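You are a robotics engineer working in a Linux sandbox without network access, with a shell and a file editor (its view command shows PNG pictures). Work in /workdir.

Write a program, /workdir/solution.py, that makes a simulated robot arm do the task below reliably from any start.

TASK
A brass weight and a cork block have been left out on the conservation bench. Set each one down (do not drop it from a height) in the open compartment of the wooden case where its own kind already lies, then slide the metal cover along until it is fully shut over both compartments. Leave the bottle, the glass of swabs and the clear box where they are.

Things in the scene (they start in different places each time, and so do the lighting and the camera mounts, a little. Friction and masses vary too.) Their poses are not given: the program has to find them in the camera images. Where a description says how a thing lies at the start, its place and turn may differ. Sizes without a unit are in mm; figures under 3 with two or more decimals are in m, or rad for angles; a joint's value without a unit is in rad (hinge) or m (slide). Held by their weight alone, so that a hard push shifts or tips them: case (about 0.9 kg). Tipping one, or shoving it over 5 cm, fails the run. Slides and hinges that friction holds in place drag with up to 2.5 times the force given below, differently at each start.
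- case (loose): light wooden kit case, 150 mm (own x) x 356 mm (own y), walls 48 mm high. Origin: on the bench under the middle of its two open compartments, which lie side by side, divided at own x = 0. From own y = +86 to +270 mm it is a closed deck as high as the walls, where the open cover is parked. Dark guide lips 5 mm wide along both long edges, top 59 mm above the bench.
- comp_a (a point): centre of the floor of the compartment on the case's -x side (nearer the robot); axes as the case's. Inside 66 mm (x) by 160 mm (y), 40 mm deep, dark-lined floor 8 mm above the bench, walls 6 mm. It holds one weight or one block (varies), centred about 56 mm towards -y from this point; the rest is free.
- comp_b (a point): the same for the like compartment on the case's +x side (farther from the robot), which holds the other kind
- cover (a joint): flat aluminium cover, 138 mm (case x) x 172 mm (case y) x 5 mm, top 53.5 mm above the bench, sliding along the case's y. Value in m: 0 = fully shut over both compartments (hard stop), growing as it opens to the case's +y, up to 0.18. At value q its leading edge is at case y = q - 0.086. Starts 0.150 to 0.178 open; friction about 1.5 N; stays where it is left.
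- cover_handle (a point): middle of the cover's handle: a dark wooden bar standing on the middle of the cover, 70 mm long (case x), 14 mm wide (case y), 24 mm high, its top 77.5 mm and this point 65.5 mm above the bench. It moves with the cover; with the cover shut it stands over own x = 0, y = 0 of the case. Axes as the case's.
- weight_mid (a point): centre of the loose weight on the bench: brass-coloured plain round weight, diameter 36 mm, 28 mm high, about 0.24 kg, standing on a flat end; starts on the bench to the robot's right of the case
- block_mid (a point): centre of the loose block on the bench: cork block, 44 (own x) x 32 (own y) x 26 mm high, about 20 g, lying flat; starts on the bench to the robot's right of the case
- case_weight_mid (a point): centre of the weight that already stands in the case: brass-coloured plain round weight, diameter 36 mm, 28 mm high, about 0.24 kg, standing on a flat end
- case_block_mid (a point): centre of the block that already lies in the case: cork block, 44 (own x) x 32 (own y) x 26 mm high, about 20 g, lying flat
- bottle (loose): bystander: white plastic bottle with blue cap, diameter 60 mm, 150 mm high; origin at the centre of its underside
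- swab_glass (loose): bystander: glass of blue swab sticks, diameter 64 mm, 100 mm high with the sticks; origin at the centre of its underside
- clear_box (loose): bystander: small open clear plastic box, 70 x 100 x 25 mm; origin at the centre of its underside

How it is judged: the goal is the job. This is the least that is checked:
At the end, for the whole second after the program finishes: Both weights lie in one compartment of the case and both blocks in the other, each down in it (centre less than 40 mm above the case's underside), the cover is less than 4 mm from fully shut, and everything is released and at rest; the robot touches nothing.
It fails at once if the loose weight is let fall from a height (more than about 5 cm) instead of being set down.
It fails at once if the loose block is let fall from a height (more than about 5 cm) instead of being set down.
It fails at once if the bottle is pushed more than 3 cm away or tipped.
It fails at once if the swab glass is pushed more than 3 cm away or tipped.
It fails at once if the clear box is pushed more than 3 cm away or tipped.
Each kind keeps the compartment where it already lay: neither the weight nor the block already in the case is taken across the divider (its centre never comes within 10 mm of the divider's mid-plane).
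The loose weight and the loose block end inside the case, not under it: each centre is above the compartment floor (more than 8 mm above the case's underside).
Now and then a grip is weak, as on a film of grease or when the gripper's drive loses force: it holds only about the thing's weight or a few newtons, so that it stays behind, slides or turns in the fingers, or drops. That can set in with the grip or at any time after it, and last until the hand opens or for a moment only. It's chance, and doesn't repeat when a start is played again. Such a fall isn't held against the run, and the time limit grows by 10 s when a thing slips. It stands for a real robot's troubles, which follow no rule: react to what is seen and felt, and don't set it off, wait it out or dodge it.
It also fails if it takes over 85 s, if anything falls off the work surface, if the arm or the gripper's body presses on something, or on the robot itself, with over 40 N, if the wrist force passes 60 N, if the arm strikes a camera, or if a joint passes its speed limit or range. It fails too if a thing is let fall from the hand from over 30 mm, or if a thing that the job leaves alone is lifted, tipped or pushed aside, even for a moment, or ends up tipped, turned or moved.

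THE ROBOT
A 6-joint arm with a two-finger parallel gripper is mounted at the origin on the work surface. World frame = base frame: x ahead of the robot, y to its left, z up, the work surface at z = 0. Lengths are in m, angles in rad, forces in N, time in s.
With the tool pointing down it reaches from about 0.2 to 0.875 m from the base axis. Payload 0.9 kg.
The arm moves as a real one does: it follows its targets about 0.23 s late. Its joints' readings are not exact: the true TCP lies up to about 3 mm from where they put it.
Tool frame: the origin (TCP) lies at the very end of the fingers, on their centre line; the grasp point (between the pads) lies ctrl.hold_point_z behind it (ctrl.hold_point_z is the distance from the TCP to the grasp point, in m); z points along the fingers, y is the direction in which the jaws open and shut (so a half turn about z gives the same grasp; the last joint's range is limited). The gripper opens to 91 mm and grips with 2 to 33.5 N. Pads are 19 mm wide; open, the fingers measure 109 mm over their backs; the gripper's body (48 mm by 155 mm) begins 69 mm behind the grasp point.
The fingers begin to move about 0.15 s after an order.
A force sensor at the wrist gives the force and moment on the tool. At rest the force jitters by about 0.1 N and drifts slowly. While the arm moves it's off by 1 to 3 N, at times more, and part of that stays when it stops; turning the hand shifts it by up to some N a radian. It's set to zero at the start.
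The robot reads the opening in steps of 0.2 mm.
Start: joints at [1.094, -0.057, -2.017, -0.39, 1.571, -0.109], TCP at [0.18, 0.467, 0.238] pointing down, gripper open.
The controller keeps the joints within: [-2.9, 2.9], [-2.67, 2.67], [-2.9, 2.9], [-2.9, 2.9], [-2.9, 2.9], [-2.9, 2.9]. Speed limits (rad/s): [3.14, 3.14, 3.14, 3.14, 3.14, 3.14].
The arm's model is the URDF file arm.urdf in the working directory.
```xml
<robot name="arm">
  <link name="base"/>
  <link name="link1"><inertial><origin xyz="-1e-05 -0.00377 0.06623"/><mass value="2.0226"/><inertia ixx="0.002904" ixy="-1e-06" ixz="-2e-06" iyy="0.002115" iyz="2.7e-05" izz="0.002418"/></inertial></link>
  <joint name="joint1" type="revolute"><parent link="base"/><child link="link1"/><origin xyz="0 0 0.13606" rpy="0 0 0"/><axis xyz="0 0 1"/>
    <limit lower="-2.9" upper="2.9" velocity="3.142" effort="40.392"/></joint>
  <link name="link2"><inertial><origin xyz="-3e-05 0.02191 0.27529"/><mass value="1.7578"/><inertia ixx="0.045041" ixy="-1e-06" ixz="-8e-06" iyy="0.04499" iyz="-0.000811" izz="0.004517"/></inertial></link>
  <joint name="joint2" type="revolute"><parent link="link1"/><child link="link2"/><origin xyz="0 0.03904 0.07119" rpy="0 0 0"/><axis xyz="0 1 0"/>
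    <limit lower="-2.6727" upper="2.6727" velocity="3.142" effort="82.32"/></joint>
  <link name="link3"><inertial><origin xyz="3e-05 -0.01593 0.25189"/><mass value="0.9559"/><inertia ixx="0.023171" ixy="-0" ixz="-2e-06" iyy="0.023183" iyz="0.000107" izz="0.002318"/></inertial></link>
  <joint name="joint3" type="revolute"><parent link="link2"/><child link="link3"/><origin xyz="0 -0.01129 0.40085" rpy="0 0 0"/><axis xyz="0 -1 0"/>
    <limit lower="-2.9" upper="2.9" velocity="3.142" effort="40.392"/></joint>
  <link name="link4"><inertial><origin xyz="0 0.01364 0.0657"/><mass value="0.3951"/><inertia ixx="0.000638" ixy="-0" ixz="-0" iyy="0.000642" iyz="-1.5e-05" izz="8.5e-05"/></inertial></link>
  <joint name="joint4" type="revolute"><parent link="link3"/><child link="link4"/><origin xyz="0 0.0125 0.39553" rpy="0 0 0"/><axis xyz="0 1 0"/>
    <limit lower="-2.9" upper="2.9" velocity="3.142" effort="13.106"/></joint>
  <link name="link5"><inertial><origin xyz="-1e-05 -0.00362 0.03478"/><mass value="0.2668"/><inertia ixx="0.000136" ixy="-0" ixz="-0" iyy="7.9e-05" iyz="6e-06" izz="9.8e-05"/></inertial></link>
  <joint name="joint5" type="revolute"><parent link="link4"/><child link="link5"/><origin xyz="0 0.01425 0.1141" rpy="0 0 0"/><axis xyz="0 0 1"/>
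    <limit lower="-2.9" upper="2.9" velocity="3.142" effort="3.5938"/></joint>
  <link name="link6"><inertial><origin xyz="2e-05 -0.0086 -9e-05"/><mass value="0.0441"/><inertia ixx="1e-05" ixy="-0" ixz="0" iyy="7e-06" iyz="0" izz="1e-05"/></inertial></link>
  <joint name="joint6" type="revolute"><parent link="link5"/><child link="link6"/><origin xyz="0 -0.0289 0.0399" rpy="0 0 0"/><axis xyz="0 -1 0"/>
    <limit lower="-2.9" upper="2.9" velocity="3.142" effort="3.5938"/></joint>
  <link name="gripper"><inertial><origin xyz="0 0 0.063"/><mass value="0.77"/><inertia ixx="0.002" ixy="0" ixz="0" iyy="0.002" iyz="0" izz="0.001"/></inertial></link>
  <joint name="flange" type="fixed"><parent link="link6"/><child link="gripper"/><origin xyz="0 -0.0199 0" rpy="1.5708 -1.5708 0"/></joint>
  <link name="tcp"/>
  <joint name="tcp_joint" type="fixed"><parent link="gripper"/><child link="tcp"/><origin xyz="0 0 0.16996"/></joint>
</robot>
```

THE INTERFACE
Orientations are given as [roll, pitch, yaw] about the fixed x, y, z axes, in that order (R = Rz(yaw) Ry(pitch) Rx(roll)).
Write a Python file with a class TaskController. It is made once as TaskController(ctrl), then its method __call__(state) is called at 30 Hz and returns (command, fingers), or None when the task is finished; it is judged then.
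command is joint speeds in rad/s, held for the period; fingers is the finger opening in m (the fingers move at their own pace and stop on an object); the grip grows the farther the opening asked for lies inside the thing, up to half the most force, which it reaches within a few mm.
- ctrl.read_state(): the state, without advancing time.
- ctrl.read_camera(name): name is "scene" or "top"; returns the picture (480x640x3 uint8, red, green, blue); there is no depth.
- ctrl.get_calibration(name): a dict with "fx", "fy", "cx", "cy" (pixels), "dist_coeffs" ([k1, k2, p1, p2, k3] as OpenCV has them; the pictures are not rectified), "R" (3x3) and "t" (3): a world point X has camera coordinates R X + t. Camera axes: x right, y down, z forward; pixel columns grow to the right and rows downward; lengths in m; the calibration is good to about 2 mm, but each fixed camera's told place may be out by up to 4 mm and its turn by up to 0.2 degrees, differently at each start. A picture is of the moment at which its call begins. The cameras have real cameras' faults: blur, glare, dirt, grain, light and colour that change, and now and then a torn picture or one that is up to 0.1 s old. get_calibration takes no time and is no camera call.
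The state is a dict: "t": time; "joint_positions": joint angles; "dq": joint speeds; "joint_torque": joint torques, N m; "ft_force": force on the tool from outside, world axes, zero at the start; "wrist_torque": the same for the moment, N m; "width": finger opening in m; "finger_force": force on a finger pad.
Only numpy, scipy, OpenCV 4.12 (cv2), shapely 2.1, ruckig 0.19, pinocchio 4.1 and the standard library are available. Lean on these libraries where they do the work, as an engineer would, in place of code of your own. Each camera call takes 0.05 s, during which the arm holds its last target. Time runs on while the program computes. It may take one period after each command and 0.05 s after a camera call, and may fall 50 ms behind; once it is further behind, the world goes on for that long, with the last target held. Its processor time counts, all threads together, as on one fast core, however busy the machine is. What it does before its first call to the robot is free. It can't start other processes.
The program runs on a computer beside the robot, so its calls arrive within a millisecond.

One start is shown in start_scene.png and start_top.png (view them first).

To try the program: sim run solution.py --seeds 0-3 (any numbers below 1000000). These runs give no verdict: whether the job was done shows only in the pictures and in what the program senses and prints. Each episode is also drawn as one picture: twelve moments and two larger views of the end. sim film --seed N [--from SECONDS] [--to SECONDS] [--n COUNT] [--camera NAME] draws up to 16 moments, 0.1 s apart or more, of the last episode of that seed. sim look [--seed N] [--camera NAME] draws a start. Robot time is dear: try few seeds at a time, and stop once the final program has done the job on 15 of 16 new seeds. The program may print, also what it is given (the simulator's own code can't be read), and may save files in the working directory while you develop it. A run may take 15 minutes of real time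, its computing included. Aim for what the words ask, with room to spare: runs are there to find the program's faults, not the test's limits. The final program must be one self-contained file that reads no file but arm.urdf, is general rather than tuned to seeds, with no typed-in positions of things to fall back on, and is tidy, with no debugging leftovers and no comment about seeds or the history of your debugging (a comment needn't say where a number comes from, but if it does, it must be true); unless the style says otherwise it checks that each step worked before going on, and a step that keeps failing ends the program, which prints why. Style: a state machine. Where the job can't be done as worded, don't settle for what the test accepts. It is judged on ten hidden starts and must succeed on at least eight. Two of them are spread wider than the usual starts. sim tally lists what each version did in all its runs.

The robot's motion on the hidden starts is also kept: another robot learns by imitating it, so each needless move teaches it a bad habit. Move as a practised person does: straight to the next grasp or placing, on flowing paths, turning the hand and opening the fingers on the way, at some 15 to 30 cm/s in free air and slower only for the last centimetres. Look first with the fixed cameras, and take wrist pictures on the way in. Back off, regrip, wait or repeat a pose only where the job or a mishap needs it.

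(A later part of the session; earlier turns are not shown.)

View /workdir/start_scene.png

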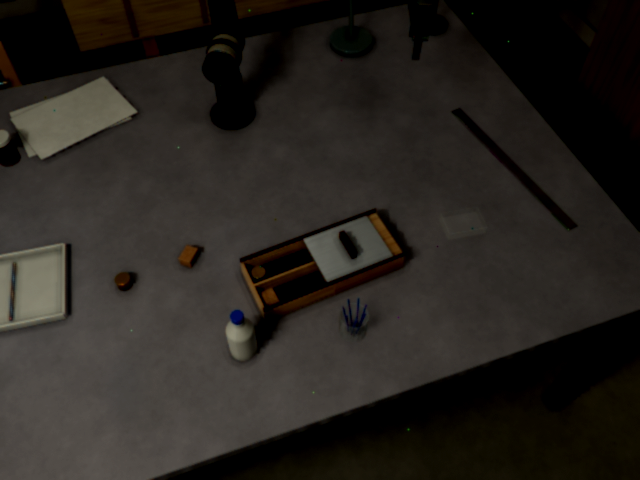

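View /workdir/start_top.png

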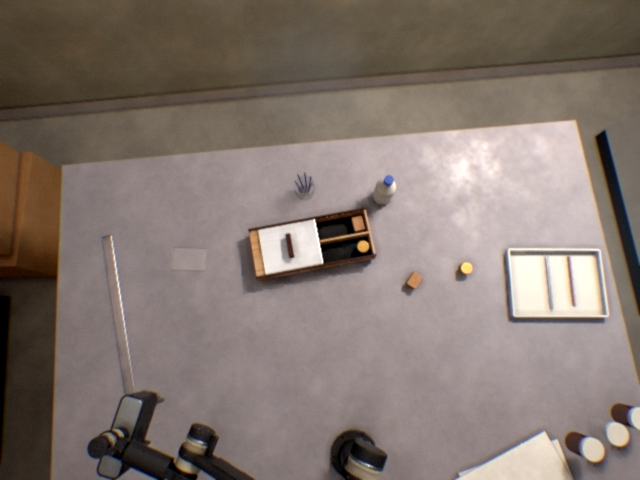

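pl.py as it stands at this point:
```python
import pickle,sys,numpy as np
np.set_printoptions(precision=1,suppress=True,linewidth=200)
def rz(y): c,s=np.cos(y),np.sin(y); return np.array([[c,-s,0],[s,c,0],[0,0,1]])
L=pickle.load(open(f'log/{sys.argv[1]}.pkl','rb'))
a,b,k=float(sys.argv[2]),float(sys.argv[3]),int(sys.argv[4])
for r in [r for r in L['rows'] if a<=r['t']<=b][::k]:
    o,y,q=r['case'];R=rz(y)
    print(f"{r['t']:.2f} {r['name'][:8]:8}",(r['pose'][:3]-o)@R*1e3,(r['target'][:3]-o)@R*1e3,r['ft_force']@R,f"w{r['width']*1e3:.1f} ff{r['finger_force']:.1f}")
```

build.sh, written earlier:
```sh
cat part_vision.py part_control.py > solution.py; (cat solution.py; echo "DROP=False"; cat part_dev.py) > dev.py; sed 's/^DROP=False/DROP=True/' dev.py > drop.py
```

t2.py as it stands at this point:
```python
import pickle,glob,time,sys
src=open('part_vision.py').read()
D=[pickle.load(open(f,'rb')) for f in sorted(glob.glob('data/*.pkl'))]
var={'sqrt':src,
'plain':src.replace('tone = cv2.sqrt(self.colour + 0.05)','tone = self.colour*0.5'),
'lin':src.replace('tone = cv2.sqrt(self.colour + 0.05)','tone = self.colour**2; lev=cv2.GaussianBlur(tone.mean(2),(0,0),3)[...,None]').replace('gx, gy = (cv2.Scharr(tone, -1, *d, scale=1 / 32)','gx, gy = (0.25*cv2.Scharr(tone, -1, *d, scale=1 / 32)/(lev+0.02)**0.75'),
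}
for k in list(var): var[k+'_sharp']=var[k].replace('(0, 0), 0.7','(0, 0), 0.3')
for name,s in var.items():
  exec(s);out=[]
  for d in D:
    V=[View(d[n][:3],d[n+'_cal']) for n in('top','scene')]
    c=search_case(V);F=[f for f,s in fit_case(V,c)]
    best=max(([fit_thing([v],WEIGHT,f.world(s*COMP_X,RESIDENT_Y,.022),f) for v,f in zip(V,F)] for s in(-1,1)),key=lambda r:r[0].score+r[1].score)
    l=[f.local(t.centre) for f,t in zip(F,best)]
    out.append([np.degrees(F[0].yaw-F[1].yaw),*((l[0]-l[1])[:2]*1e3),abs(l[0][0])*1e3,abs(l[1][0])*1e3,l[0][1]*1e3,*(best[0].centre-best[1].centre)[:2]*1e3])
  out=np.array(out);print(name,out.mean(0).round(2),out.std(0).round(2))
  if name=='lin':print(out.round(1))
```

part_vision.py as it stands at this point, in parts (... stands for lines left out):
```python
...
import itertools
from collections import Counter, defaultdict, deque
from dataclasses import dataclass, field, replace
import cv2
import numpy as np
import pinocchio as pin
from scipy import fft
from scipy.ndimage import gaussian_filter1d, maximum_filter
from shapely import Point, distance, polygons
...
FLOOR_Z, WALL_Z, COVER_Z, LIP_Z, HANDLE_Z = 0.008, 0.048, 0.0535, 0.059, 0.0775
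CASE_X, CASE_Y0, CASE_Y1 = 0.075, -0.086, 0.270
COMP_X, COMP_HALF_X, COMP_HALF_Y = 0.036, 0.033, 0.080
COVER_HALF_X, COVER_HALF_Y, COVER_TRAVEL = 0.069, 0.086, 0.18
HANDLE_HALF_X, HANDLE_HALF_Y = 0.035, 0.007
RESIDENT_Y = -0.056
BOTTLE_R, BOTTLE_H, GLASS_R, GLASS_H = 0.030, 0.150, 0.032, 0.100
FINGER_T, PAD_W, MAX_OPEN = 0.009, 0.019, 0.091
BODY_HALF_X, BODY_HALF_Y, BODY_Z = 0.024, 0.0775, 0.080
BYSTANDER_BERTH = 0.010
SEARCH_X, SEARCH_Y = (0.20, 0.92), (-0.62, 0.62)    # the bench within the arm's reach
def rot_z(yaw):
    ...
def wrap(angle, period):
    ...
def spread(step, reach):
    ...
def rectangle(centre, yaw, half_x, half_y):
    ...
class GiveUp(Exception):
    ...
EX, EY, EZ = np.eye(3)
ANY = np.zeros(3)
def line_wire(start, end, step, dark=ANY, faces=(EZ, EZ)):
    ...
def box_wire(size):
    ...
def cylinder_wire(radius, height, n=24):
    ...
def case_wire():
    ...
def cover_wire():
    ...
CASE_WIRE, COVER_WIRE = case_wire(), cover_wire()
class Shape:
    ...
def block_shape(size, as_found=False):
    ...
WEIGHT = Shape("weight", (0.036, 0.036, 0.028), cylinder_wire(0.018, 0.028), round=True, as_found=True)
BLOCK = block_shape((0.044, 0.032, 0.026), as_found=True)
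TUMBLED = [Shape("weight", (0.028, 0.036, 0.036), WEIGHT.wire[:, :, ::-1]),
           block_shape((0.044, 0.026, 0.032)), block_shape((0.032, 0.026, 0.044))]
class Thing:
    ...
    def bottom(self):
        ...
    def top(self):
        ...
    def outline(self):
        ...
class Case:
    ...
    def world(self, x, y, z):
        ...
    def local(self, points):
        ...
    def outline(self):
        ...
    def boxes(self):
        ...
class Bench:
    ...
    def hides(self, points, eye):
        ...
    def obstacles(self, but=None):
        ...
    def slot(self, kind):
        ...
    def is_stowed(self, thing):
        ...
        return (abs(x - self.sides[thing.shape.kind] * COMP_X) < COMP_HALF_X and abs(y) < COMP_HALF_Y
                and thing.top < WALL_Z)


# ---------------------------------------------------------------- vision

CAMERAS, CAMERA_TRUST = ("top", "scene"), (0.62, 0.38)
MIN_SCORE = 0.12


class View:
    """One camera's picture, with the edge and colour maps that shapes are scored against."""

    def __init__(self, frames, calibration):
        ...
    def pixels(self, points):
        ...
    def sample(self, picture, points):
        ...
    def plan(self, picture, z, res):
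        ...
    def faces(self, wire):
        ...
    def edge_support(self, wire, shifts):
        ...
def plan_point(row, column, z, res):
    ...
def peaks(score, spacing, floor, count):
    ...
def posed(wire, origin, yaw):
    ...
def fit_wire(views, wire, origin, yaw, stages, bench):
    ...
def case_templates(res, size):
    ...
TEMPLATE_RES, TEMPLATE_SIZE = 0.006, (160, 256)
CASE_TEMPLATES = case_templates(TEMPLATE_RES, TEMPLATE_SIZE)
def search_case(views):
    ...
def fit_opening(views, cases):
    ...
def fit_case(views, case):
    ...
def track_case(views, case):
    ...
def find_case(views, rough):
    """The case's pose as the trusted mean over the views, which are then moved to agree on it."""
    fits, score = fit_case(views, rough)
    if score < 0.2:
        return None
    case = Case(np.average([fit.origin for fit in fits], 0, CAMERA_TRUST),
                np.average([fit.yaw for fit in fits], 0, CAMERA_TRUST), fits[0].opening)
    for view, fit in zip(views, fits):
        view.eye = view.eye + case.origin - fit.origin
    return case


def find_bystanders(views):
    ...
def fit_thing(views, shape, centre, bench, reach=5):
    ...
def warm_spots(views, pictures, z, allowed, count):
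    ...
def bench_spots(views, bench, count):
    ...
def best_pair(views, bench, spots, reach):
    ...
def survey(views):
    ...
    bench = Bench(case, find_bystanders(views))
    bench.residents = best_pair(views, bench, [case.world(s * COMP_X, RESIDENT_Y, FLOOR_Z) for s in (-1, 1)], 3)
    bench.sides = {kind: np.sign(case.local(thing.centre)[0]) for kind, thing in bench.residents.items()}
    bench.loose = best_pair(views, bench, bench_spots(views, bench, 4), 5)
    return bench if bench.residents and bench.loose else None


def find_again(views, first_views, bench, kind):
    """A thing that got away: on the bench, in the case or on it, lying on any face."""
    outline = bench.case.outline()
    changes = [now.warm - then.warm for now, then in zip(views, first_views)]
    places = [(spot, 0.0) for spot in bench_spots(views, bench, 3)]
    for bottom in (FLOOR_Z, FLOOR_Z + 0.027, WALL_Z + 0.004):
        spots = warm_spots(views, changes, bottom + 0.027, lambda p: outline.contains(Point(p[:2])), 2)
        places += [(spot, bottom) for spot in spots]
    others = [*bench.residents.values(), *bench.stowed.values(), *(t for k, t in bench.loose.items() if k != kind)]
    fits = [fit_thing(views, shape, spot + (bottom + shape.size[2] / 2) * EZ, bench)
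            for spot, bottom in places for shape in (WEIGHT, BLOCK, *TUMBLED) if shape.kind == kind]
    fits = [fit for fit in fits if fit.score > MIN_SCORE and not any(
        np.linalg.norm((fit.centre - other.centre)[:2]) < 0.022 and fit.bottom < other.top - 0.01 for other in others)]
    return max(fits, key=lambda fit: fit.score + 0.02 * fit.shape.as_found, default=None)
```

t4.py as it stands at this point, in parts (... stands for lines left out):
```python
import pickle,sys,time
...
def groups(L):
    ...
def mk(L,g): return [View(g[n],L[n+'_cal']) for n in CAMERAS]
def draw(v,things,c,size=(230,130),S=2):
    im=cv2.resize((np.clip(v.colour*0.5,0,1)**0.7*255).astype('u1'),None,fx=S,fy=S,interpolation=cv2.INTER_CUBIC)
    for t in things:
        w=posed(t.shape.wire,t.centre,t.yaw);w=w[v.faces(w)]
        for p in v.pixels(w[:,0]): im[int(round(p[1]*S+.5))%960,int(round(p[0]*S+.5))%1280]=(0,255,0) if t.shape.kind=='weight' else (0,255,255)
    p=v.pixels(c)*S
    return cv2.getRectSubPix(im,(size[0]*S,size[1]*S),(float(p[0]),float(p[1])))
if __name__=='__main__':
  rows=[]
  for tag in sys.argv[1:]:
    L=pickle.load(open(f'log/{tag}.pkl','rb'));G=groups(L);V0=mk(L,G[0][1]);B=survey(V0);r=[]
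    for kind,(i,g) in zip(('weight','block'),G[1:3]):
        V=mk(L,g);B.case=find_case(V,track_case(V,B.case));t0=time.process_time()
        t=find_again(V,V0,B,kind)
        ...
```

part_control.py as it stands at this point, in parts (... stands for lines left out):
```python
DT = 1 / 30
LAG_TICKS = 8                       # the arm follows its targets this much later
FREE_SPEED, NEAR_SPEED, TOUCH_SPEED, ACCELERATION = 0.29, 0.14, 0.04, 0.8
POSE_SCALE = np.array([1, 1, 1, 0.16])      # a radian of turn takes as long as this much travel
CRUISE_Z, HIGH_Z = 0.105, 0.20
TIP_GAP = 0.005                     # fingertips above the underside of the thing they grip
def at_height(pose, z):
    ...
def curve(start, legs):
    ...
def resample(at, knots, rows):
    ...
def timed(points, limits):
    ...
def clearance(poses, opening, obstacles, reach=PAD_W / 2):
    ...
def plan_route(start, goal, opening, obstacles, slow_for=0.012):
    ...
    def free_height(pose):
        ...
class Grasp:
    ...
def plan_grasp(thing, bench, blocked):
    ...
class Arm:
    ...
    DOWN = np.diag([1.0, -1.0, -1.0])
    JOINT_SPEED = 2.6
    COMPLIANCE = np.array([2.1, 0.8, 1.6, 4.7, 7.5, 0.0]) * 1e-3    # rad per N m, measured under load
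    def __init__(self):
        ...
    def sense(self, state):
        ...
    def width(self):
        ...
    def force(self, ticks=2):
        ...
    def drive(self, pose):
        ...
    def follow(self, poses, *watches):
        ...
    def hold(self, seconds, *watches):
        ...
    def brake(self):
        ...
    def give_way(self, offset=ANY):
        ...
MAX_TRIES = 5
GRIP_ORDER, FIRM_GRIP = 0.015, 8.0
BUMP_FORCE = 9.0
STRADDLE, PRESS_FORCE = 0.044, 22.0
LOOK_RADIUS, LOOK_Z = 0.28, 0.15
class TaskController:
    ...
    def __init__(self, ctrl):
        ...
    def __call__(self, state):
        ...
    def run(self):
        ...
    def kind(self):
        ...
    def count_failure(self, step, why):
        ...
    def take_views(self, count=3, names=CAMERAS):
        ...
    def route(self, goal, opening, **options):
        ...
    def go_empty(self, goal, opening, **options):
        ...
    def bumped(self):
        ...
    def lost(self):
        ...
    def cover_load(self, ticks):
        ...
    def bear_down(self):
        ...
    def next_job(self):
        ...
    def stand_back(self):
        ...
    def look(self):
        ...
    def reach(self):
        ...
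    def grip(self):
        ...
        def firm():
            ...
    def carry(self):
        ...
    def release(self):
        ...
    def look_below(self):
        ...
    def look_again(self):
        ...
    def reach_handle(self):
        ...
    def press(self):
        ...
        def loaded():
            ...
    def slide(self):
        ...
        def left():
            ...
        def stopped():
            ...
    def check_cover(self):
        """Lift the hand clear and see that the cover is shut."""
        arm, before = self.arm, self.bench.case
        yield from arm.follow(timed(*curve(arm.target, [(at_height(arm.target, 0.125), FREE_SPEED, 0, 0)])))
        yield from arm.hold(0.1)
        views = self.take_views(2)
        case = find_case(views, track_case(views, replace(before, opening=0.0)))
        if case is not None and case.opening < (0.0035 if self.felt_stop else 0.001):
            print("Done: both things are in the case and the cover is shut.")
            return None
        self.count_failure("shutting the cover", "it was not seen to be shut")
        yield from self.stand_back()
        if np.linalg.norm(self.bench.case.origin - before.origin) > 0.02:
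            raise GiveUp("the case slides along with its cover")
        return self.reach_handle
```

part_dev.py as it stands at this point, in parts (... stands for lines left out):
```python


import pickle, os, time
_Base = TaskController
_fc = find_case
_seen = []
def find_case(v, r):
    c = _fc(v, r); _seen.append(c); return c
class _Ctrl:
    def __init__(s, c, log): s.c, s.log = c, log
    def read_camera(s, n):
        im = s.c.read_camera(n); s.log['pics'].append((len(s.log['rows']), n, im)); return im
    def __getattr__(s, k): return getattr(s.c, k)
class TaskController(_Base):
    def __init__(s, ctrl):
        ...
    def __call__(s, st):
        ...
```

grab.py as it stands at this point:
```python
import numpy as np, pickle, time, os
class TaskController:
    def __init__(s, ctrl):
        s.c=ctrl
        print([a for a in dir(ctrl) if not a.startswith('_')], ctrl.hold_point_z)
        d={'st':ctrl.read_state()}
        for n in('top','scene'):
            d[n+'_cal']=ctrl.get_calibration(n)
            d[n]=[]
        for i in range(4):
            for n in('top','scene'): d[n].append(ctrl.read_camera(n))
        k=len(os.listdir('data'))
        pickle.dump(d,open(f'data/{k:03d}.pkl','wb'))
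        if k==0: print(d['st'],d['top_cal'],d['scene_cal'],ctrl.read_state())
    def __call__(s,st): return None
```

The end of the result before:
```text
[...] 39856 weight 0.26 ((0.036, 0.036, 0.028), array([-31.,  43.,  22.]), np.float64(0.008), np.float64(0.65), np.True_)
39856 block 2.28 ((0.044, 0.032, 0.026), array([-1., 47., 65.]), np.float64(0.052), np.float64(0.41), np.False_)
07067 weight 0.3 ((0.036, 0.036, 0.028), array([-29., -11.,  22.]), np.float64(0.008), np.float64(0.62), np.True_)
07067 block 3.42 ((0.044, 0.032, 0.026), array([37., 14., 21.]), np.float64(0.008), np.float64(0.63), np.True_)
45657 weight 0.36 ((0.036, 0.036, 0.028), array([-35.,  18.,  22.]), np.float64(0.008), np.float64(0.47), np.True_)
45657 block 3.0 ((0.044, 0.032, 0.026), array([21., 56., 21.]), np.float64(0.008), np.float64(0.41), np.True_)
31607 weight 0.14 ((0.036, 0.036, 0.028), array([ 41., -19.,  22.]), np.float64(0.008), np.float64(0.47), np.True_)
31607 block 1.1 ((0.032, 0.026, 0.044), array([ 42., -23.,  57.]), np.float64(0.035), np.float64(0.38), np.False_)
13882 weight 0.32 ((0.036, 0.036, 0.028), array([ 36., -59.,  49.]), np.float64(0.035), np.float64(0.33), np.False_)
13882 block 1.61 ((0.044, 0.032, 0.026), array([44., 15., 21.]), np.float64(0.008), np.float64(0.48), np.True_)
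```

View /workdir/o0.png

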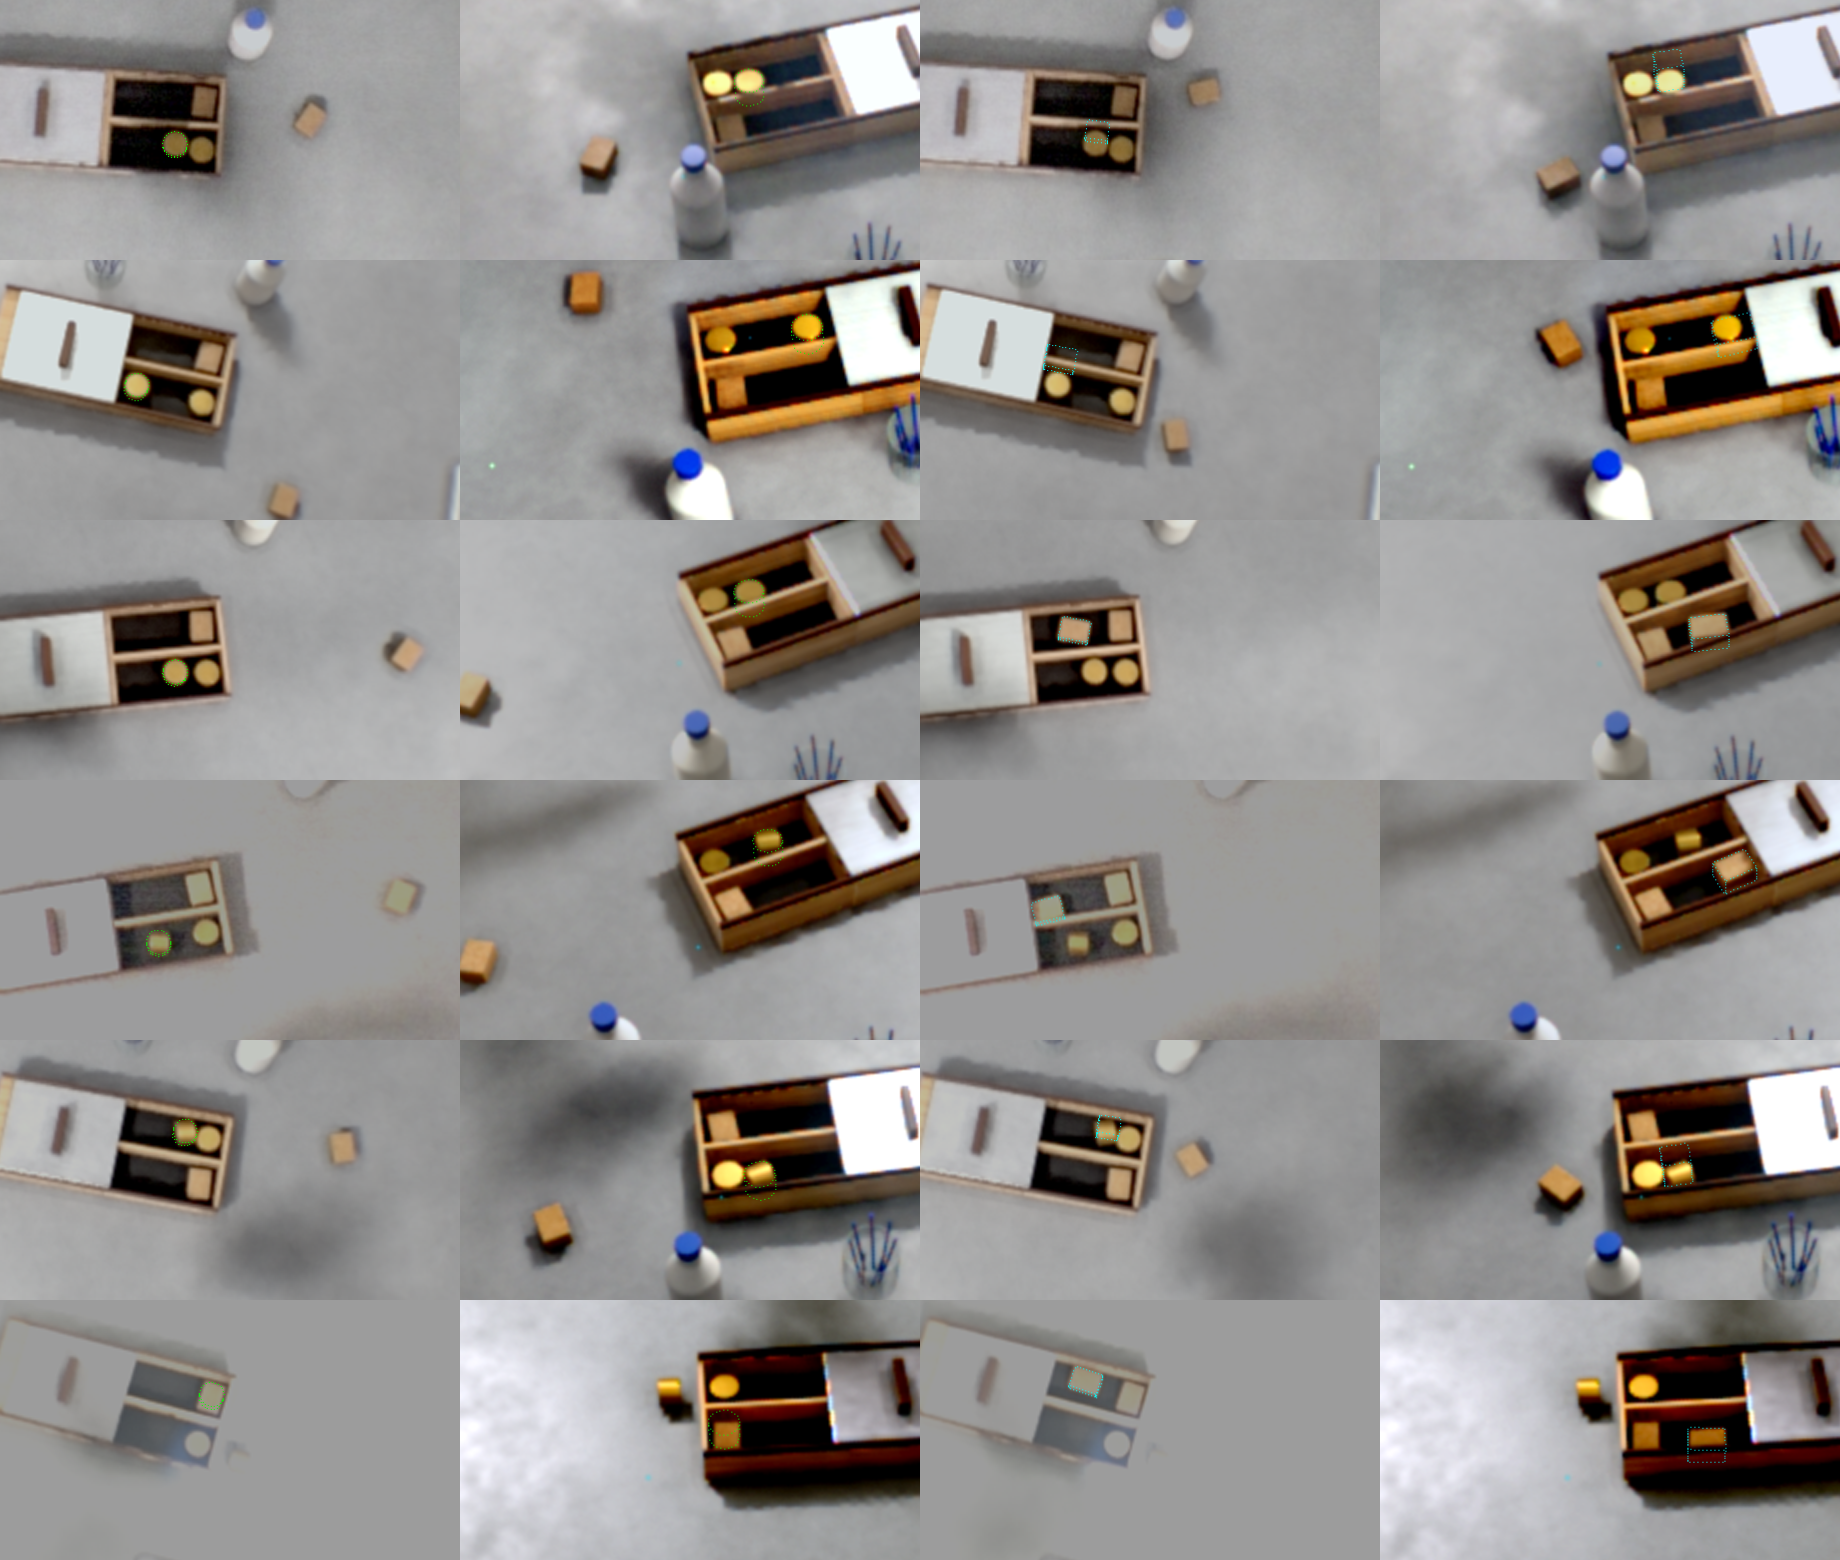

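```bash
cd /workdir; python3 - <<'E'
s=open('part_vision.py').read()
a=s.index('def find_again')
s=s[:a]+'''def find_again(views, first_views, bench, kind):
    """A thing that got away, lying on any face: on the bench, or else in the case or on top of it."""
    others = [*bench.residents.values(), *bench.stowed.values(), *(t for k, t in bench.loose.items() if k != kind)]
    solids = [(outline, top) for outline, top in bench.obstacles(but=bench.loose[kind]) if top != COVER_Z]

    def best_of(places):
        fits = [fit_thing(views, shape, spot + (bottom + shape.size[2] / 2) * EZ, bench)
                for spot, bottom in places for shape in (WEIGHT, BLOCK, *TUMBLED) if shape.kind == kind]
        fits = [fit for fit in fits if fit.score > 1.5 * MIN_SCORE and not any(
            top > fit.bottom + 0.012 and outline.intersects(fit.outline().buffer(-0.007)) for outline, top in solids)]
        return max(fits, key=lambda fit: fit.score - 0.03 * (not fit.shape.as_found) - 1.5 * fit.top, default=None)

    def is_new(spot):
        return all(np.linalg.norm((spot - other.centre)[:2]) > 0.02 for other in others)

    if thing := best_of([(spot, 0.0) for spot in bench_spots(views, bench, 3) if is_new(spot)]):
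        return thing
    changes = [now.warm - then.warm for now, then in zip(views, first_views)]
    for view, change in zip(views, changes):
        for thing in bench.stowed.values():
            cv2.circle(change, view.pixels(thing.centre + 0.01 * EZ).round().astype(int).tolist(), 10, 0, -1)
    outline = bench.case.outline()
    places = [(np.r_[thing.centre[:2], 0], thing.top) for thing in bench.residents.values()]
    for bottom in (FLOOR_Z, WALL_Z + 0.004):
        spots = warm_spots(views, changes, bottom + 0.027, lambda p: outline.contains(Point(p[:2])), 1)
        places += [(spot, bottom) for spot in spots]
    return best_of(places)
'''
open('part_vision.py','w').write(s)
E
sh build.sh; python3 t4.py 29551 39856 07067 45657 31607 13882; python3 pl.py 45657 18.6 21.6 2
```

```text
29551 weight 0.2 ((0.036, 0.036, 0.028), array([-29., -17.,  22.]), np.float64(0.008), np.float64(0.66), np.True_)
29551 block 0.39 ((0.044, 0.032, 0.026), array([  63., -177.,   13.]), np.float64(0.0), np.float64(0.32), np.False_)
39856 weight 0.16 ((0.036, 0.036, 0.028), array([-31.,  43.,  22.]), np.float64(0.008), np.float64(0.65), np.True_)
39856 block 0.56 ((0.044, 0.032, 0.026), array([ -65., -145.,   13.]), np.float64(0.0), np.float64(0.38), np.False_)
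07067 weight 0.24 ((0.036, 0.036, 0.028), array([-29., -11.,  22.]), np.float64(0.008), np.float64(0.62), np.True_)
07067 block 1.69 ((0.044, 0.032, 0.026), array([37., 14., 21.]), np.float64(0.008), np.float64(0.63), np.True_)
45657 weight 0.28 ((0.036, 0.036, 0.028), array([-35.,  18.,  22.]), np.float64(0.008), np.float64(0.47), np.True_)
45657 block 1.38 ((0.044, 0.032, 0.026), array([21., 56., 21.]), np.float64(0.008), np.float64(0.41), np.True_)
31607 weight 0.24 ((0.036, 0.036, 0.028), array([ 41., -19.,  22.]), np.float64(0.008), np.float64(0.47), np.True_)
31607 block 0.31 ((0.044, 0.032, 0.026), array([  26., -159.,   13.]), np.float64(0.0), np.float64(0.35), np.False_)
13882 weight 0.16 ((0.028, 0.036, 0.036), array([ -40., -123.,   18.]), np.float64(0.0), np.float64(0.26), np.False_)
13882 block 1.14 ((0.044, 0.032, 0.026), array([44., 15., 21.]), np.float64(0.008), np.float64(0.48), np.True_)
18.62 reach_ha [ -4.1 165.1  86.5] [ -0.  168.   59.8] [-2.6 -1.8 -0.6] w44.1 ff0.0
18.68 reach_ha [ -2.4 166.3  78.6] [ -0. 168.  57.] [-2.6 -2.8 -1. ] w44.1 ff0.0
18.75 reach_ha [ -0.8 167.1  72.3] [ -0.  168.   54.5] [-2.5 -2.1 -0.2] w44.1 ff0.0
18.82 reach_ha [  0.5 167.5  67.5] [ -0.  168.   52.8] [-2.9 -2.1 -0. ] w44.1 ff0.0
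18.88 reach_ha [  1.2 167.7  63.5] [ -0.  168.   52.5] [-2.2 -1.5  0. ] w44.1 ff0.0
18.95 press    [  1.3 167.8  60.1] [ -0.  168.   52.5] [-2.5 -1.6 -0.2] w44.1 ff0.0
19.02 press    [  1.3 167.8  57.7] [ -0.  168.   52.5] [-3.1 -2.1 -0.3] w44.1 ff0.0
19.08 press    [  0.9 167.8  55.9] [ -0.  168.   52.5] [-2.7 -2.3  0.2] w44.1 ff0.0
19.15 press    [ -0.3 167.6  53.8] [ -0.  168.   52.5] [-2.7 -2.5  2.8] w44.1 ff3.2
19.22 press    [ -0.1 167.6  53.6] [ -0.  168.   52.5] [-4.7 -2.8 11.2] w44.1 ff5.8
19.28 slide    [ -0.1 167.6  53.6] [ -0.  168.   52.5] [-5.7 -2.9 16.2] w44.1 ff8.1
19.35 slide    [ -0.1 167.6  53.5] [ -0.  167.1  52.5] [-6.1 -3.  19.1] w44.1 ff9.7
19.42 slide    [ -0.1 167.6  53.5] [ -0.  163.6  52.5] [-5.3 -2.8 20.2] w44.1 ff10.3
19.48 slide    [ -0.1 167.6  53.5] [ -0.  156.5  52.5] [-5.8 -3.1 20.6] w44.1 ff10.4
19.55 slide    [ -0.1 167.5  53.5] [ -0.  146.6  52.5] [-7.  -0.7 21.2] w44.1 ff10.8
19.62 slide    [ -0.1 165.9  53.5] [ -0.  136.   52.5] [-6.3  0.8 21.5] w44.1 ff10.9
19.68 slide    [ -0.1 161.1  53.5] [ -0.  125.3  52.5] [-5.3  0.5 21. ] w44.1 ff10.9
19.75 slide    [ -0.1 154.   53.5] [ -0.  114.7  52.5] [-5.4  0.9 22.2] w44.1 ff10.9
19.82 slide    [ -0.1 145.4  53.5] [ -0.  104.   52.5] [-5.2  1.2 21.8] w44.1 ff10.9
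19.88 slide    [ -0.1 135.9  53.5] [-0.  93.3 52.5] [-6.1  0.4 21.4] w44.1 ff10.9
19.95 slide    [ -0.1 125.8  53.5] [-0.  82.7 52.5] [-6.5  0.7 21.4] w44.1 ff10.9
20.02 slide    [ -0.1 115.5  53.5] [-0.  72.  52.5] [-5.3  0.3 21.2] w44.1 ff10.9
20.08 slide    [ -0.1 105.   53.5] [-0.  61.3 52.5] [-6.2  0.5 20.1] w44.1 ff10.9
20.15 slide    [-0.1 94.4 53.5] [-0.  50.7 52.5] [-5.6  0.9 21.4] w44.1 ff10.9
20.22 slide    [-0.1 83.7 53.5] [-0.  40.  52.5] [-6.   0.3 21.8] w44.1 ff10.9
20.28 slide    [-0.1 73.1 53.5] [-0.  29.3 52.5] [-5.4  0.8 21.1] w44.1 ff10.9
20.35 slide    [-0.1 62.4 53.5] [-0.  18.8 52.5] [-6.2  0.9 21.2] w44.1 ff10.9
20.42 slide    [-0.1 51.7 53.5] [-0.   9.8 52.5] [-5.8  1.7 22. ] w44.1 ff10.9
20.48 slide    [-0.1 41.1 53.5] [-0.   4.1 52.5] [-5.6  0.3 21.7] w44.1 ff10.9
20.55 slide    [-0.1 30.8 53.4] [-0.   1.3 52.5] [-6.8  0.5 22.1] w44.1 ff11.1
20.62 slide    [-0.1 21.8 53.5] [-0.  -0.4 52.5] [-4.9  0.2 20.9] w44.1 ff10.8
20.68 slide    [-0.1 14.7 53.5] [-0.  -2.1 52.5] [-3.9  0.1 21.3] w44.1 ff10.6
20.75 slide    [-0.1  9.6 53.5] [-0.  -3.8 52.5] [-4.  -0.5 21. ] w44.1 ff10.6
20.82 slide    [-0.1  5.9 53.5] [-0.  -5.4 52.5] [-4.2  0.1 21.1] w44.1 ff10.5
20.88 slide    [-0.1  3.  53.5] [-0.  -7.1 52.5] [-3.9  0.  21.1] w44.1 ff10.5
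20.95 slide    [-0.1  0.7 53.5] [-0.  -8.8 52.5] [-3.7 -0.4 20.8] w44.1 ff10.5
21.02 slide    [-0.1 -1.3 53.5] [ -0.  -10.4  52.5] [-3.6 -0.3 20.3] w44.1 ff10.5
21.08 slide    [-0.1 -2.4 53.5] [ -0.  -12.1  52.5] [-4.5  3.1 20.8] w44.1 ff10.6
21.15 slide    [-0.1 -2.6 53.5] [-0.1 -5.7 53.1] [-4.9  5.9 20.3] w43.9 ff10.6
21.22 check_co [ 0.1 -3.5 53.5] [-0.1 -2.5 53.5] [-3.3  4.1 19.9] w43.9 ff10.5
21.28 check_co [ 0.2 -3.6 53.5] [-0.1 -2.5 54.4] [-5.5  3.7 21. ] w43.9 ff10.8
21.35 check_co [ 0.1 -3.6 53.5] [-0.1 -2.5 57.9] [-2.5 -0.2 15.2] w43.9 ff7.8
21.42 check_co [ 0.  -3.6 53.7] [-0.1 -2.5 65. ] [ 0.9 -2.   6.2] w43.9 ff3.4
21.48 check_co [-1.1 -3.6 53.8] [-0.1 -2.5 75.7] [-1.2 -1.8  0.6] w43.9 ff0.5
21.55 check_co [-2.7 -3.7 55.3] [-0.1 -2.5 89.4] [-3.1 -1.7 -1.7] w44.1 ff0.0
```

```bash
cd /workdir; cat > t5.py <<'E'
exec(open('t4.py').read().split("if __name__")[0])
rows=[]
for tag in sys.argv[1:]:
    L=pickle.load(open(f'log/{tag}.pkl','rb'));G=groups(L);V0=mk(L,G[0][1]);c0=search_case(V0);F0,_=fit_case(V0,c0);c=find_case(V0,c0)
    V=mk(L,G[-1][1]);t=track_case(V,replace(c,opening=0.));F,s=fit_case(V,t)
    print(tag,(c.local(t.origin)*1e3).round(),round(t.opening*1e3),[(a.local(b.origin)[:2]*1e3).round(1) for a,b in zip(F0,F)],round(F[0].opening*1e3,1),round(s,2))
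    r=[]
    for v,f in zip(V,F):
        S=3;im=cv2.resize((np.clip(v.colour*0.5,0,1)**0.7*255).astype('u1'),None,fx=S,fy=S,interpolation=cv2.INTER_CUBIC)
        w=posed(np.r_[CASE_WIRE,posed(COVER_WIRE,f.opening*EY,0)],f.origin,f.yaw);w=w[v.faces(w)&~Bench(f).hides(w[:,0],v.eye)]
        for p in v.pixels(w[:,0]): cv2.circle(im,tuple(((p+.5)*S-.5).round().astype(int).tolist()),1,(0,255,0),-1)
        p=v.pixels(f.world(0,.09,.04))*S;r.append(cv2.getRectSubPix(im,(540,320),(float(p[0]),float(p[1]))))
    rows.append(np.hstack(r))
cv2.imwrite('o0.png',np.vstack(rows[:5])[...,::-1])
E
python3 t5.py 45657 13882 07067 79525 25540 06215 59060 52127 89023
```

View /workdir/o0.png

```text
45657 [0. 0. 0.] -4 [array([ -1. , -15.9]), array([ 3.7, -1.8])] -1.5 0.42
13882 [-0. -2.  0.] -2 [array([-0.1, -1.6]), array([ 3. , -1.5])] -0.5 0.45
07067 [-3. -4.  0.] -1 [array([-0.3, -0.8]), array([ 2.1, -6.6])] -0.0 0.41
79525 [ 0. -6.  0.] -4 [array([ 0.6, -3. ]), array([ 5.6, -0.9])] -2.5 0.42
25540 [ 0. -2.  0.] -3 [array([0.9, 0.8]), array([ 3.6, -0.4])] -3.0 0.52
06215 [-0. -2.  0.] 1 [array([ 0.7, -2.8]), array([ 1.2, -3.1])] 0.5 0.51
59060 [3. 0. 0.] -2 [array([-1.7, -1. ]), array([ 1.3, -0.6])] -1.5 0.5
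52127 [-0. -6.  0.] -1 [array([ 3.1, -4.9]), array([ 7.1, -4. ])] -1.5 0.48
89023 [ 3. -4.  0.] -1 [array([-0.7, -2.8]), array([ 5.8, -4.1])] -1.5 0.51
```

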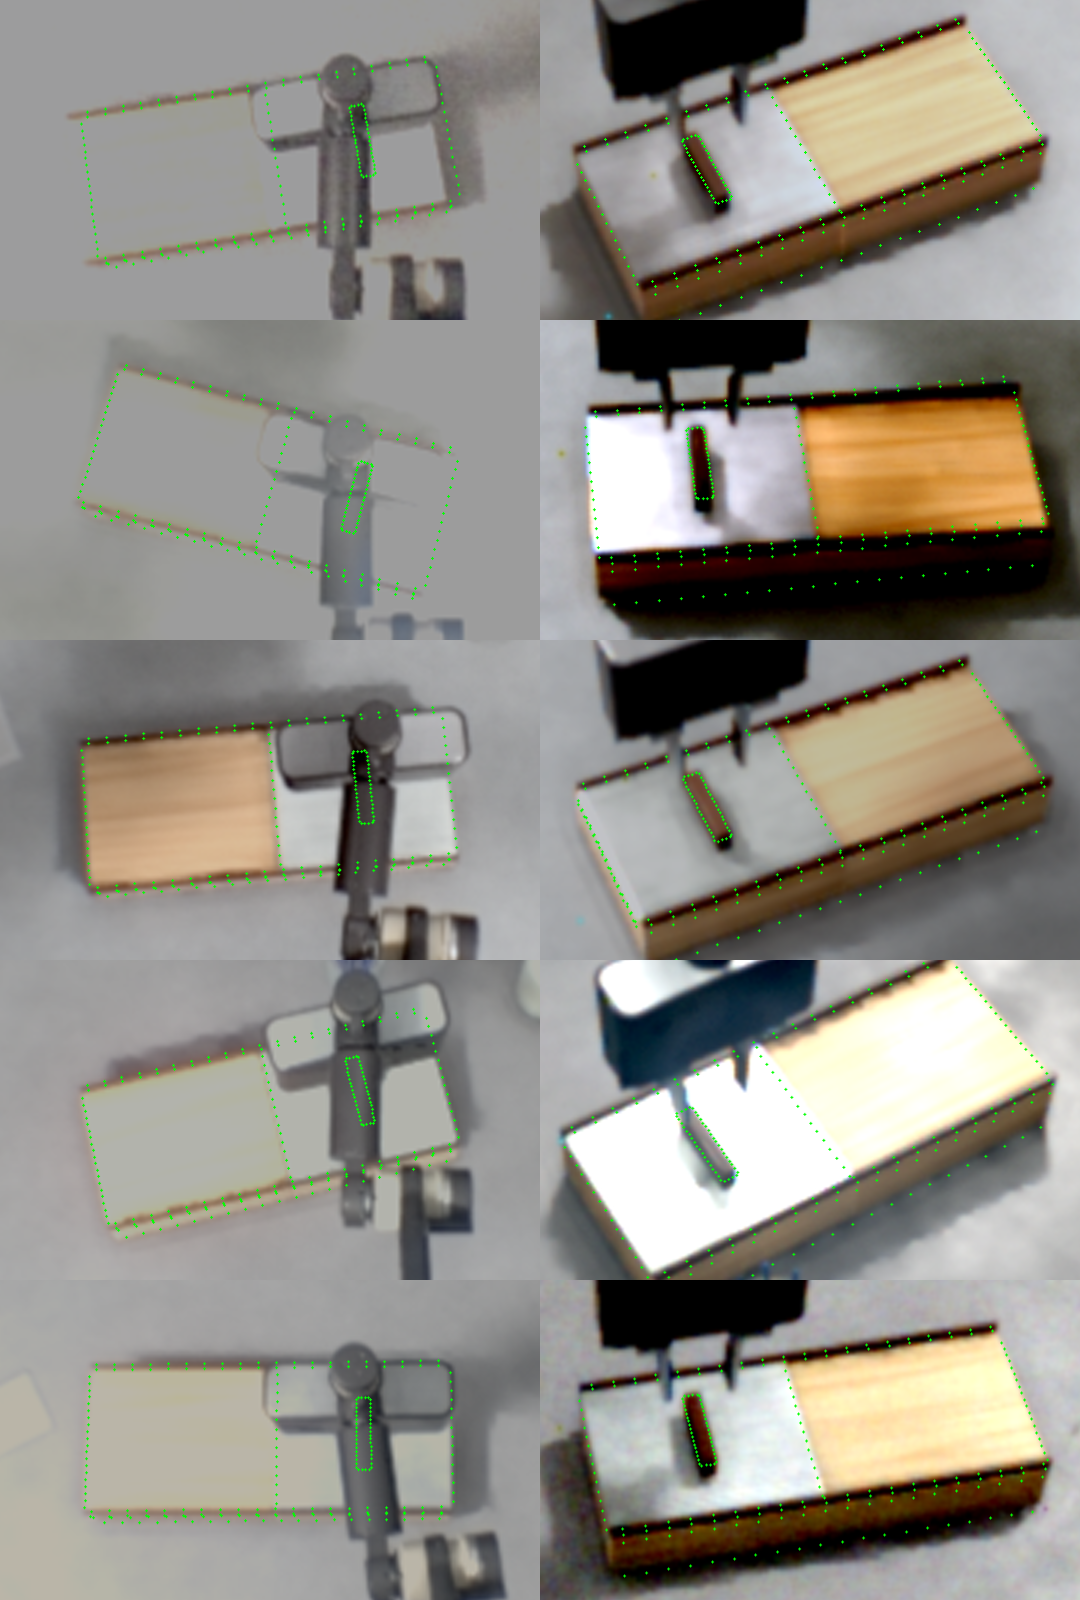

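```bash
cd /workdir; python3 - <<'E'
s=open('part_control.py').read()
s=s.replace('''        views = self.take_views(2)
        case = find_case(views, track_case(views, replace(before, opening=0.0)))
        if case is not None and case.opening < (0.0035 if self.felt_stop else 0.001):''','''        views = self.take_views(3, ["scene"])       # the hand is in the top camera's way
        (case,), score = fit_case(views, track_case(views, replace(before, opening=0.0)))
        if score > MIN_CASE_SCORE and case.opening < (0.003 if self.felt_stop else 0.0):''')
open('part_control.py','w').write(s)
s=open('part_vision.py').read()
s=s.replace('MIN_SCORE = 0.12','MIN_SCORE, MIN_CASE_SCORE = 0.12, 0.2').replace('if score < 0.2:','if score < MIN_CASE_SCORE:')
open('part_vision.py','w').write(s)
s=open('part_dev.py').read()
s=s.replace('''_fc = find_case''','_fc = fit_case').replace('''def find_case(v, r):
    c = _fc(v, r); _seen.append(c); return c''','''def fit_case(v, r):
    c = _fc(v, r); _seen.append(c[0][-1]); return c''')
open('part_dev.py','w').write(s)
s=open('grab.py').read()
s=s.replace("k=len(os.listdir('data'))","k=int(abs(d['top_cal']['t'][0])*1e7)%100000").replace("data/{k:03d}","data2/{k:05d}").replace('range(4)','range(3)').replace("        print([a for a in dir(ctrl) if not a.startswith('_')], ctrl.hold_point_z)\n","").replace("if k==0: print(d['st'],d['top_cal'],d['scene_cal'],ctrl.read_state())","print(k)")
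open('grab.py','w').write(s)
E
sh build.sh; mkdir -p data2; sim run grab.py --seeds 100-129 | grep -E '^    [0-9]' | tr -d '\n'; echo; OMP_NUM_THREADS=1 python3 t3.py 'data2/*.pkl'
```

```text
    35445    12116    62147    77021    82863    10224    10885    11808    93031    37945    7212    8225    19674    40247    33163    73263    69984    26805    6982    51098    47955    89640    19023    3926    19265    47149    49772    12532    60489    77480
data2/03926.pkl 0.4 [[735.0, -240.0], [555.0, -95.0]] 1.0
    res weight [ 600. -202.] 0 s=0.44 alt=0.30 | block [ 530. -191.] -12 s=0.49 alt=0.28 |
    loose weight [ 518. -329.] 0 s=0.31 alt=0.19 | block [ 481. -409.] 8 s=0.31 alt=0.18 |
      dv [ 2. -2.] [2. 0.] 2
data2/06982.pkl 0.5 [[760.0, -225.0], [825.0, 25.0]] -1.0
    res weight [587. -28.] 0 s=0.58 alt=0.36 | block [658. -36.] -2 s=0.51 alt=0.43 |
    loose weight [ 482. -284.] 0 s=0.38 alt=0.20 | block [ 598. -347.] 10 s=0.27 alt=0.21 |
      dv [-1. -2.] [-1.  1.] 2
data2/07212.pkl 0.61 [[710.0, -155.0], [795.0, 85.0]] 1.0
    res weight [512. -11.] 0 s=0.65 alt=0.37 | block [439. -10.] 3 s=0.57 alt=0.41 |
    loose weight [ 389. -444.] 0 s=0.33 alt=0.16 | block [ 458. -203.] -40 s=0.28 alt=0.23 |
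      dv [-4. 11.] [ 2. -4.] 4
data2/08225.pkl 0.55 [[720.0, -240.0], [770.0, -30.0]] 1.0
    res weight [611. -68.] 0 s=0.64 alt=0.41 | block [538. -69.] 5 s=0.64 alt=0.44 |
    loose weight [ 613. -310.] 0 s=0.46 alt=0.26 | block [ 363. -271.] -36 s=0.39 alt=0.22 |
      dv [-1. -4.] [-3. -2.] 3
data2/10224.pkl 0.47 [[815.0, -170.0], [770.0, 15.0]] 1.0
    res weight [531. -89.] 0 s=0.57 alt=0.36 | block [458. -88.] 1 s=0.54 alt=0.31 |
    loose weight [ 443. -335.] 0 s=0.40 alt=0.19 | block [ 658. -208.] -18 s=0.37 alt=0.23 |
      dv [0. 2.] [-2.  1.] 2
data2/10885.pkl 0.49 [[755.0, -115.0], [780.0, 20.0]] -1.0
    res weight [554. -77.] 0 s=0.61 alt=0.40 | block [627. -75.] -3 s=0.63 alt=0.47 |
    loose weight [ 606. -225.] 0 s=0.46 alt=0.26 | block [ 513. -206.] 31 s=0.36 alt=0.23 |
      dv [ 1. -1.] [-1.  1.] 2
data2/11808.pkl 0.52 [[730.0, -250.0], [780.0, 0.0]] -1.0
    res weight [540. -98.] 0 s=0.75 alt=0.38 | block [609. -91.] 13 s=0.61 alt=0.43 |
    loose weight [ 464. -391.] 0 s=0.50 alt=0.24 | block [ 536. -296.] -29 s=0.37 alt=0.27 |
      dv [-1. -3.] [-4. -3.] 2
data2/12116.pkl 0.49 [[755.0, -250.0], [745.0, 75.0]] 1.0
    res weight [632.  22.] 0 s=0.60 alt=0.41 | block [561.  22.] 1 s=0.60 alt=0.44 |
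    loose weight [ 455. -372.] 0 s=0.47 alt=0.21 | block [ 555. -190.] 17 s=0.35 alt=0.20 |
      dv [ 1. -4.] [ 0. -7.] 2
data2/12532.pkl 0.41 [[715.0, -260.0], [785.0, -5.0]] -1.0
    res weight [521. -70.] 0 s=0.55 alt=0.37 | block [590. -56.] 13 s=0.57 alt=0.40 |
    loose weight [ 533. -238.] 0 s=0.39 alt=0.29 | block [ 488. -168.] 31 s=0.40 alt=0.19 |
      dv [ 3. -1.] [ 3. -1.] 2
data2/19023.pkl 0.47 [[755.0, -155.0], [775.0, 85.0]] -1.0
    res weight [524. -96.] 0 s=0.53 alt=0.35 | block [ 590. -106.] -6 s=0.56 alt=0.37 |
    loose weight [ 660. -241.] 0 s=0.45 alt=0.24 | block [ 532. -192.] 18 s=0.38 alt=0.19 |
      dv [ 1. -2.] [ 1. -2.] 2
data2/19265.pkl 0.45 [[800.0, -195.0], [800.0, 30.0]] -1.0
    res weight [487. -18.] 0 s=0.57 alt=0.41 | block [557. -12.] 5 s=0.62 alt=0.40 |
    loose weight [ 614. -231.] 0 s=0.47 alt=0.24 | block [ 386. -334.] 22 s=0.39 alt=0.20 |
      dv [-2. -2.] [-1.  5.] 2
data2/19674.pkl 0.44 [[720.0, -125.0], [790.0, 20.0]] -1.0
    res weight [546. -30.] 0 s=0.57 alt=0.43 | block [616. -44.] -13 s=0.52 alt=0.42 |
    loose weight [ 409. -158.] 0 s=0.43 alt=0.28 | block [ 561. -334.] 31 s=0.40 alt=0.23 |
      dv [2. 1.] [ 2. -1.] 2
data2/26805.pkl 0.45 [[745.0, -145.0], [745.0, 40.0]] 1.0
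    res weight [ 607. -109.] 0 s=0.66 alt=0.43 | block [ 538. -101.] -8 s=0.60 alt=0.41 |
    loose weight [ 585. -226.] 0 s=0.50 alt=0.26 | block [ 444. -350.] -29 s=0.37 alt=0.22 |
      dv [ 5. -5.] [ 3. -2.] 2
data2/33163.pkl 0.44 [[740.0, -220.0], [765.0, -60.0]] 1.0
    res weight [ 624. -122.] 0 s=0.61 alt=0.43 | block [ 550. -124.] 8 s=0.59 alt=0.37 |
    loose weight [ 444. -266.] 0 s=0.46 alt=0.26 | block [ 479. -334.] -15 s=0.36 alt=0.22 |
      dv [ 0. -1.] [1. 1.] 3
data2/35445.pkl 0.43 [[795.0, -250.0], [760.0, 35.0]] 1.0
    res weight [640. -32.] 0 s=0.69 alt=0.53 | block [570. -17.] -6 s=0.62 alt=0.49 |
    loose weight [ 684. -203.] 0 s=0.50 alt=0.24 | block [ 396. -295.] -5 s=0.41 alt=0.27 |
      dv [2. 0.] [1. 1.] 2
data2/37945.pkl 0.5 [[775.0, -170.0], [795.0, 80.0]] -1.0
    res weight [614. -91.] 0 s=0.65 alt=0.39 | block [685. -96.] -12 s=0.58 alt=0.45 |
    loose weight [ 622. -284.] 0 s=0.49 alt=0.22 | block [ 344. -396.] 14 s=0.33 alt=0.28 |
      dv [ 2. -3.] [ 6. -3.] 4
data2/40247.pkl 0.56 [[790.0, -215.0], [775.0, 60.0]] -1.0
    res weight [517. -83.] 0 s=0.74 alt=0.41 | block [589. -81.] 2 s=0.58 alt=0.48 |
    loose weight [ 501. -325.] 0 s=0.56 alt=0.29 | block [ 417. -306.] -35 s=0.36 alt=0.26 |
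      dv [-1. -2.] [-5. -4.] 4
data2/47149.pkl 0.35 [[750.0, -195.0], [765.0, 50.0]] -1.0
    res weight [439.  -0.] 0 s=0.57 alt=0.37 | block [513.  -8.] -14 s=0.60 alt=0.43 |
    loose weight [ 518. -387.] 0 s=0.39 alt=0.25 | block [ 559. -275.] 1 s=0.38 alt=0.20 |
      dv [ 3. -2.] [0. 0.] 2
data2/47955.pkl 0.46 [[730.0, -225.0], [785.0, 45.0]] -1.0
    res weight [577. -47.] 0 s=0.63 alt=0.38 | block [647. -40.] 0 s=0.58 alt=0.42 |
    loose weight [ 510. -435.] 0 s=0.38 alt=0.23 | block [ 528. -260.] 20 s=0.34 alt=0.24 |
      dv [ 1. -5.] [-1. -4.] 2
data2/49772.pkl 0.37 [[775.0, -150.0], [805.0, 70.0]] 1.0
    res weight [623. -28.] 0 s=0.59 alt=0.35 | block [550. -44.] 17 s=0.54 alt=0.32 |
    loose weight [ 581. -183.] 0 s=0.51 alt=0.22 | block [ 350. -298.] -47 s=0.34 alt=0.20 |
      dv [2. 0.] [ 1. -3.] 2
data2/51098.pkl 0.5 [[775.0, -270.0], [790.0, 15.0]] -1.0
    res weight [ 452. -148.] 0 s=0.57 alt=0.32 | block [ 522. -157.] -14 s=0.55 alt=0.45 |
    loose weight [ 496. -338.] 0 s=0.29 alt=0.19 | block [ 418. -377.] -10 s=0.31 alt=0.23 |
      dv [ 2. -1.] [-1. -1.] 2
data2/60489.pkl 0.45 [[720.0, -130.0], [810.0, 5.0]] 1.0
    res weight [656. -45.] 0 s=0.69 alt=0.38 | block [585. -41.] 2 s=0.58 alt=0.44 |
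    loose weight [ 485. -193.] 0 s=0.54 alt=0.27 | block [ 629. -226.] 18 s=0.40 alt=0.26 |
      dv [ 2. -4.] [ 0. -4.] 2
data2/62147.pkl 0.47 [[720.0, -300.0], [805.0, -20.0]] 1.0
    res weight [ 506. -118.] 0 s=0.72 alt=0.37 | block [ 436. -110.] -9 s=0.60 alt=0.42 |
    loose weight [ 472. -419.] 0 s=0.46 alt=0.31 | block [ 390. -300.] 27 s=0.37 alt=0.26 |
      dv [ 0. -1.] [ 4. -1.] 4
data2/69984.pkl 0.41 [[725.0, -230.0], [785.0, 25.0]] -1.0
    res weight [ 501. -169.] 0 s=0.52 alt=0.33 | block [ 573. -153.] 15 s=0.49 alt=0.32 |
    loose weight [ 478. -320.] 0 s=0.40 alt=0.23 | block [ 560. -380.] 37 s=0.32 alt=0.19 |
      dv [0. 0.] [-4. -2.] 2
data2/73263.pkl 0.48 [[725.0, -245.0], [810.0, 30.0]] 1.0
    res weight [689. -25.] 0 s=0.58 alt=0.31 | block [617. -35.] 9 s=0.43 alt=0.25 |
    loose weight [ 352. -277.] 0 s=0.37 alt=0.26 | block [ 525. -310.] 14 s=0.34 alt=0.16 |
      dv [-1. -1.] [ 2. -2.] 2
data2/77021.pkl 0.56 [[845.0, -115.0], [770.0, 10.0]] 1.0
    res weight [641. -65.] 0 s=0.69 alt=0.36 | block [570. -79.] 7 s=0.52 alt=0.41 |
    loose weight [ 581. -185.] 0 s=0.49 alt=0.20 | block [ 338. -404.] 2 s=0.27 alt=0.27 |
      dv [ 0. -2.] [0. 0.] 4
data2/77480.pkl 0.56 [[790.0, -260.0], [750.0, 60.0]] 1.0
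    res weight [659. -66.] 0 s=0.64 alt=0.38 | block [590. -78.] 10 s=0.55 alt=0.43 |
    loose weight [ 548. -306.] 0 s=0.47 alt=0.27 | block [ 582. -404.] -38 s=0.35 alt=0.25 |
      dv [ 1. -4.] [-3. -4.] 4
data2/82863.pkl 0.51 [[750.0, -240.0], [785.0, -20.0]] -1.0
    res weight [531. -88.] 0 s=0.70 alt=0.43 | block [ 604. -100.] -12 s=0.63 alt=0.46 |
    loose weight [ 424. -324.] 0 s=0.53 alt=0.26 | block [ 620. -356.] 2 s=0.38 alt=0.27 |
      dv [ 0. -4.] [-2.  2.] 3
data2/89640.pkl 0.5 [[715.0, -215.0], [800.0, 65.0]] -1.0
    res weight [611. -87.] 0 s=0.56 alt=0.37 | block [679. -85.] -5 s=0.52 alt=0.42 |
    loose weight [ 383. -398.] 0 s=0.41 alt=0.24 | block [ 498. -374.] 22 s=0.37 alt=0.18 |
      dv [ 1. -2.] [ 2. -2.] 3
data2/93031.pkl 0.44 [[745.0, -120.0], [755.0, 85.0]] 1.0
    res weight [632. -82.] 0 s=0.64 alt=0.38 | block [561. -78.] -1 s=0.50 alt=0.36 |
    loose weight [ 362. -277.] 0 s=0.48 alt=0.24 | block [ 493. -194.] 20 s=0.38 alt=0.25 |
      dv [ 2. -1.] [2. 1.] 2
```

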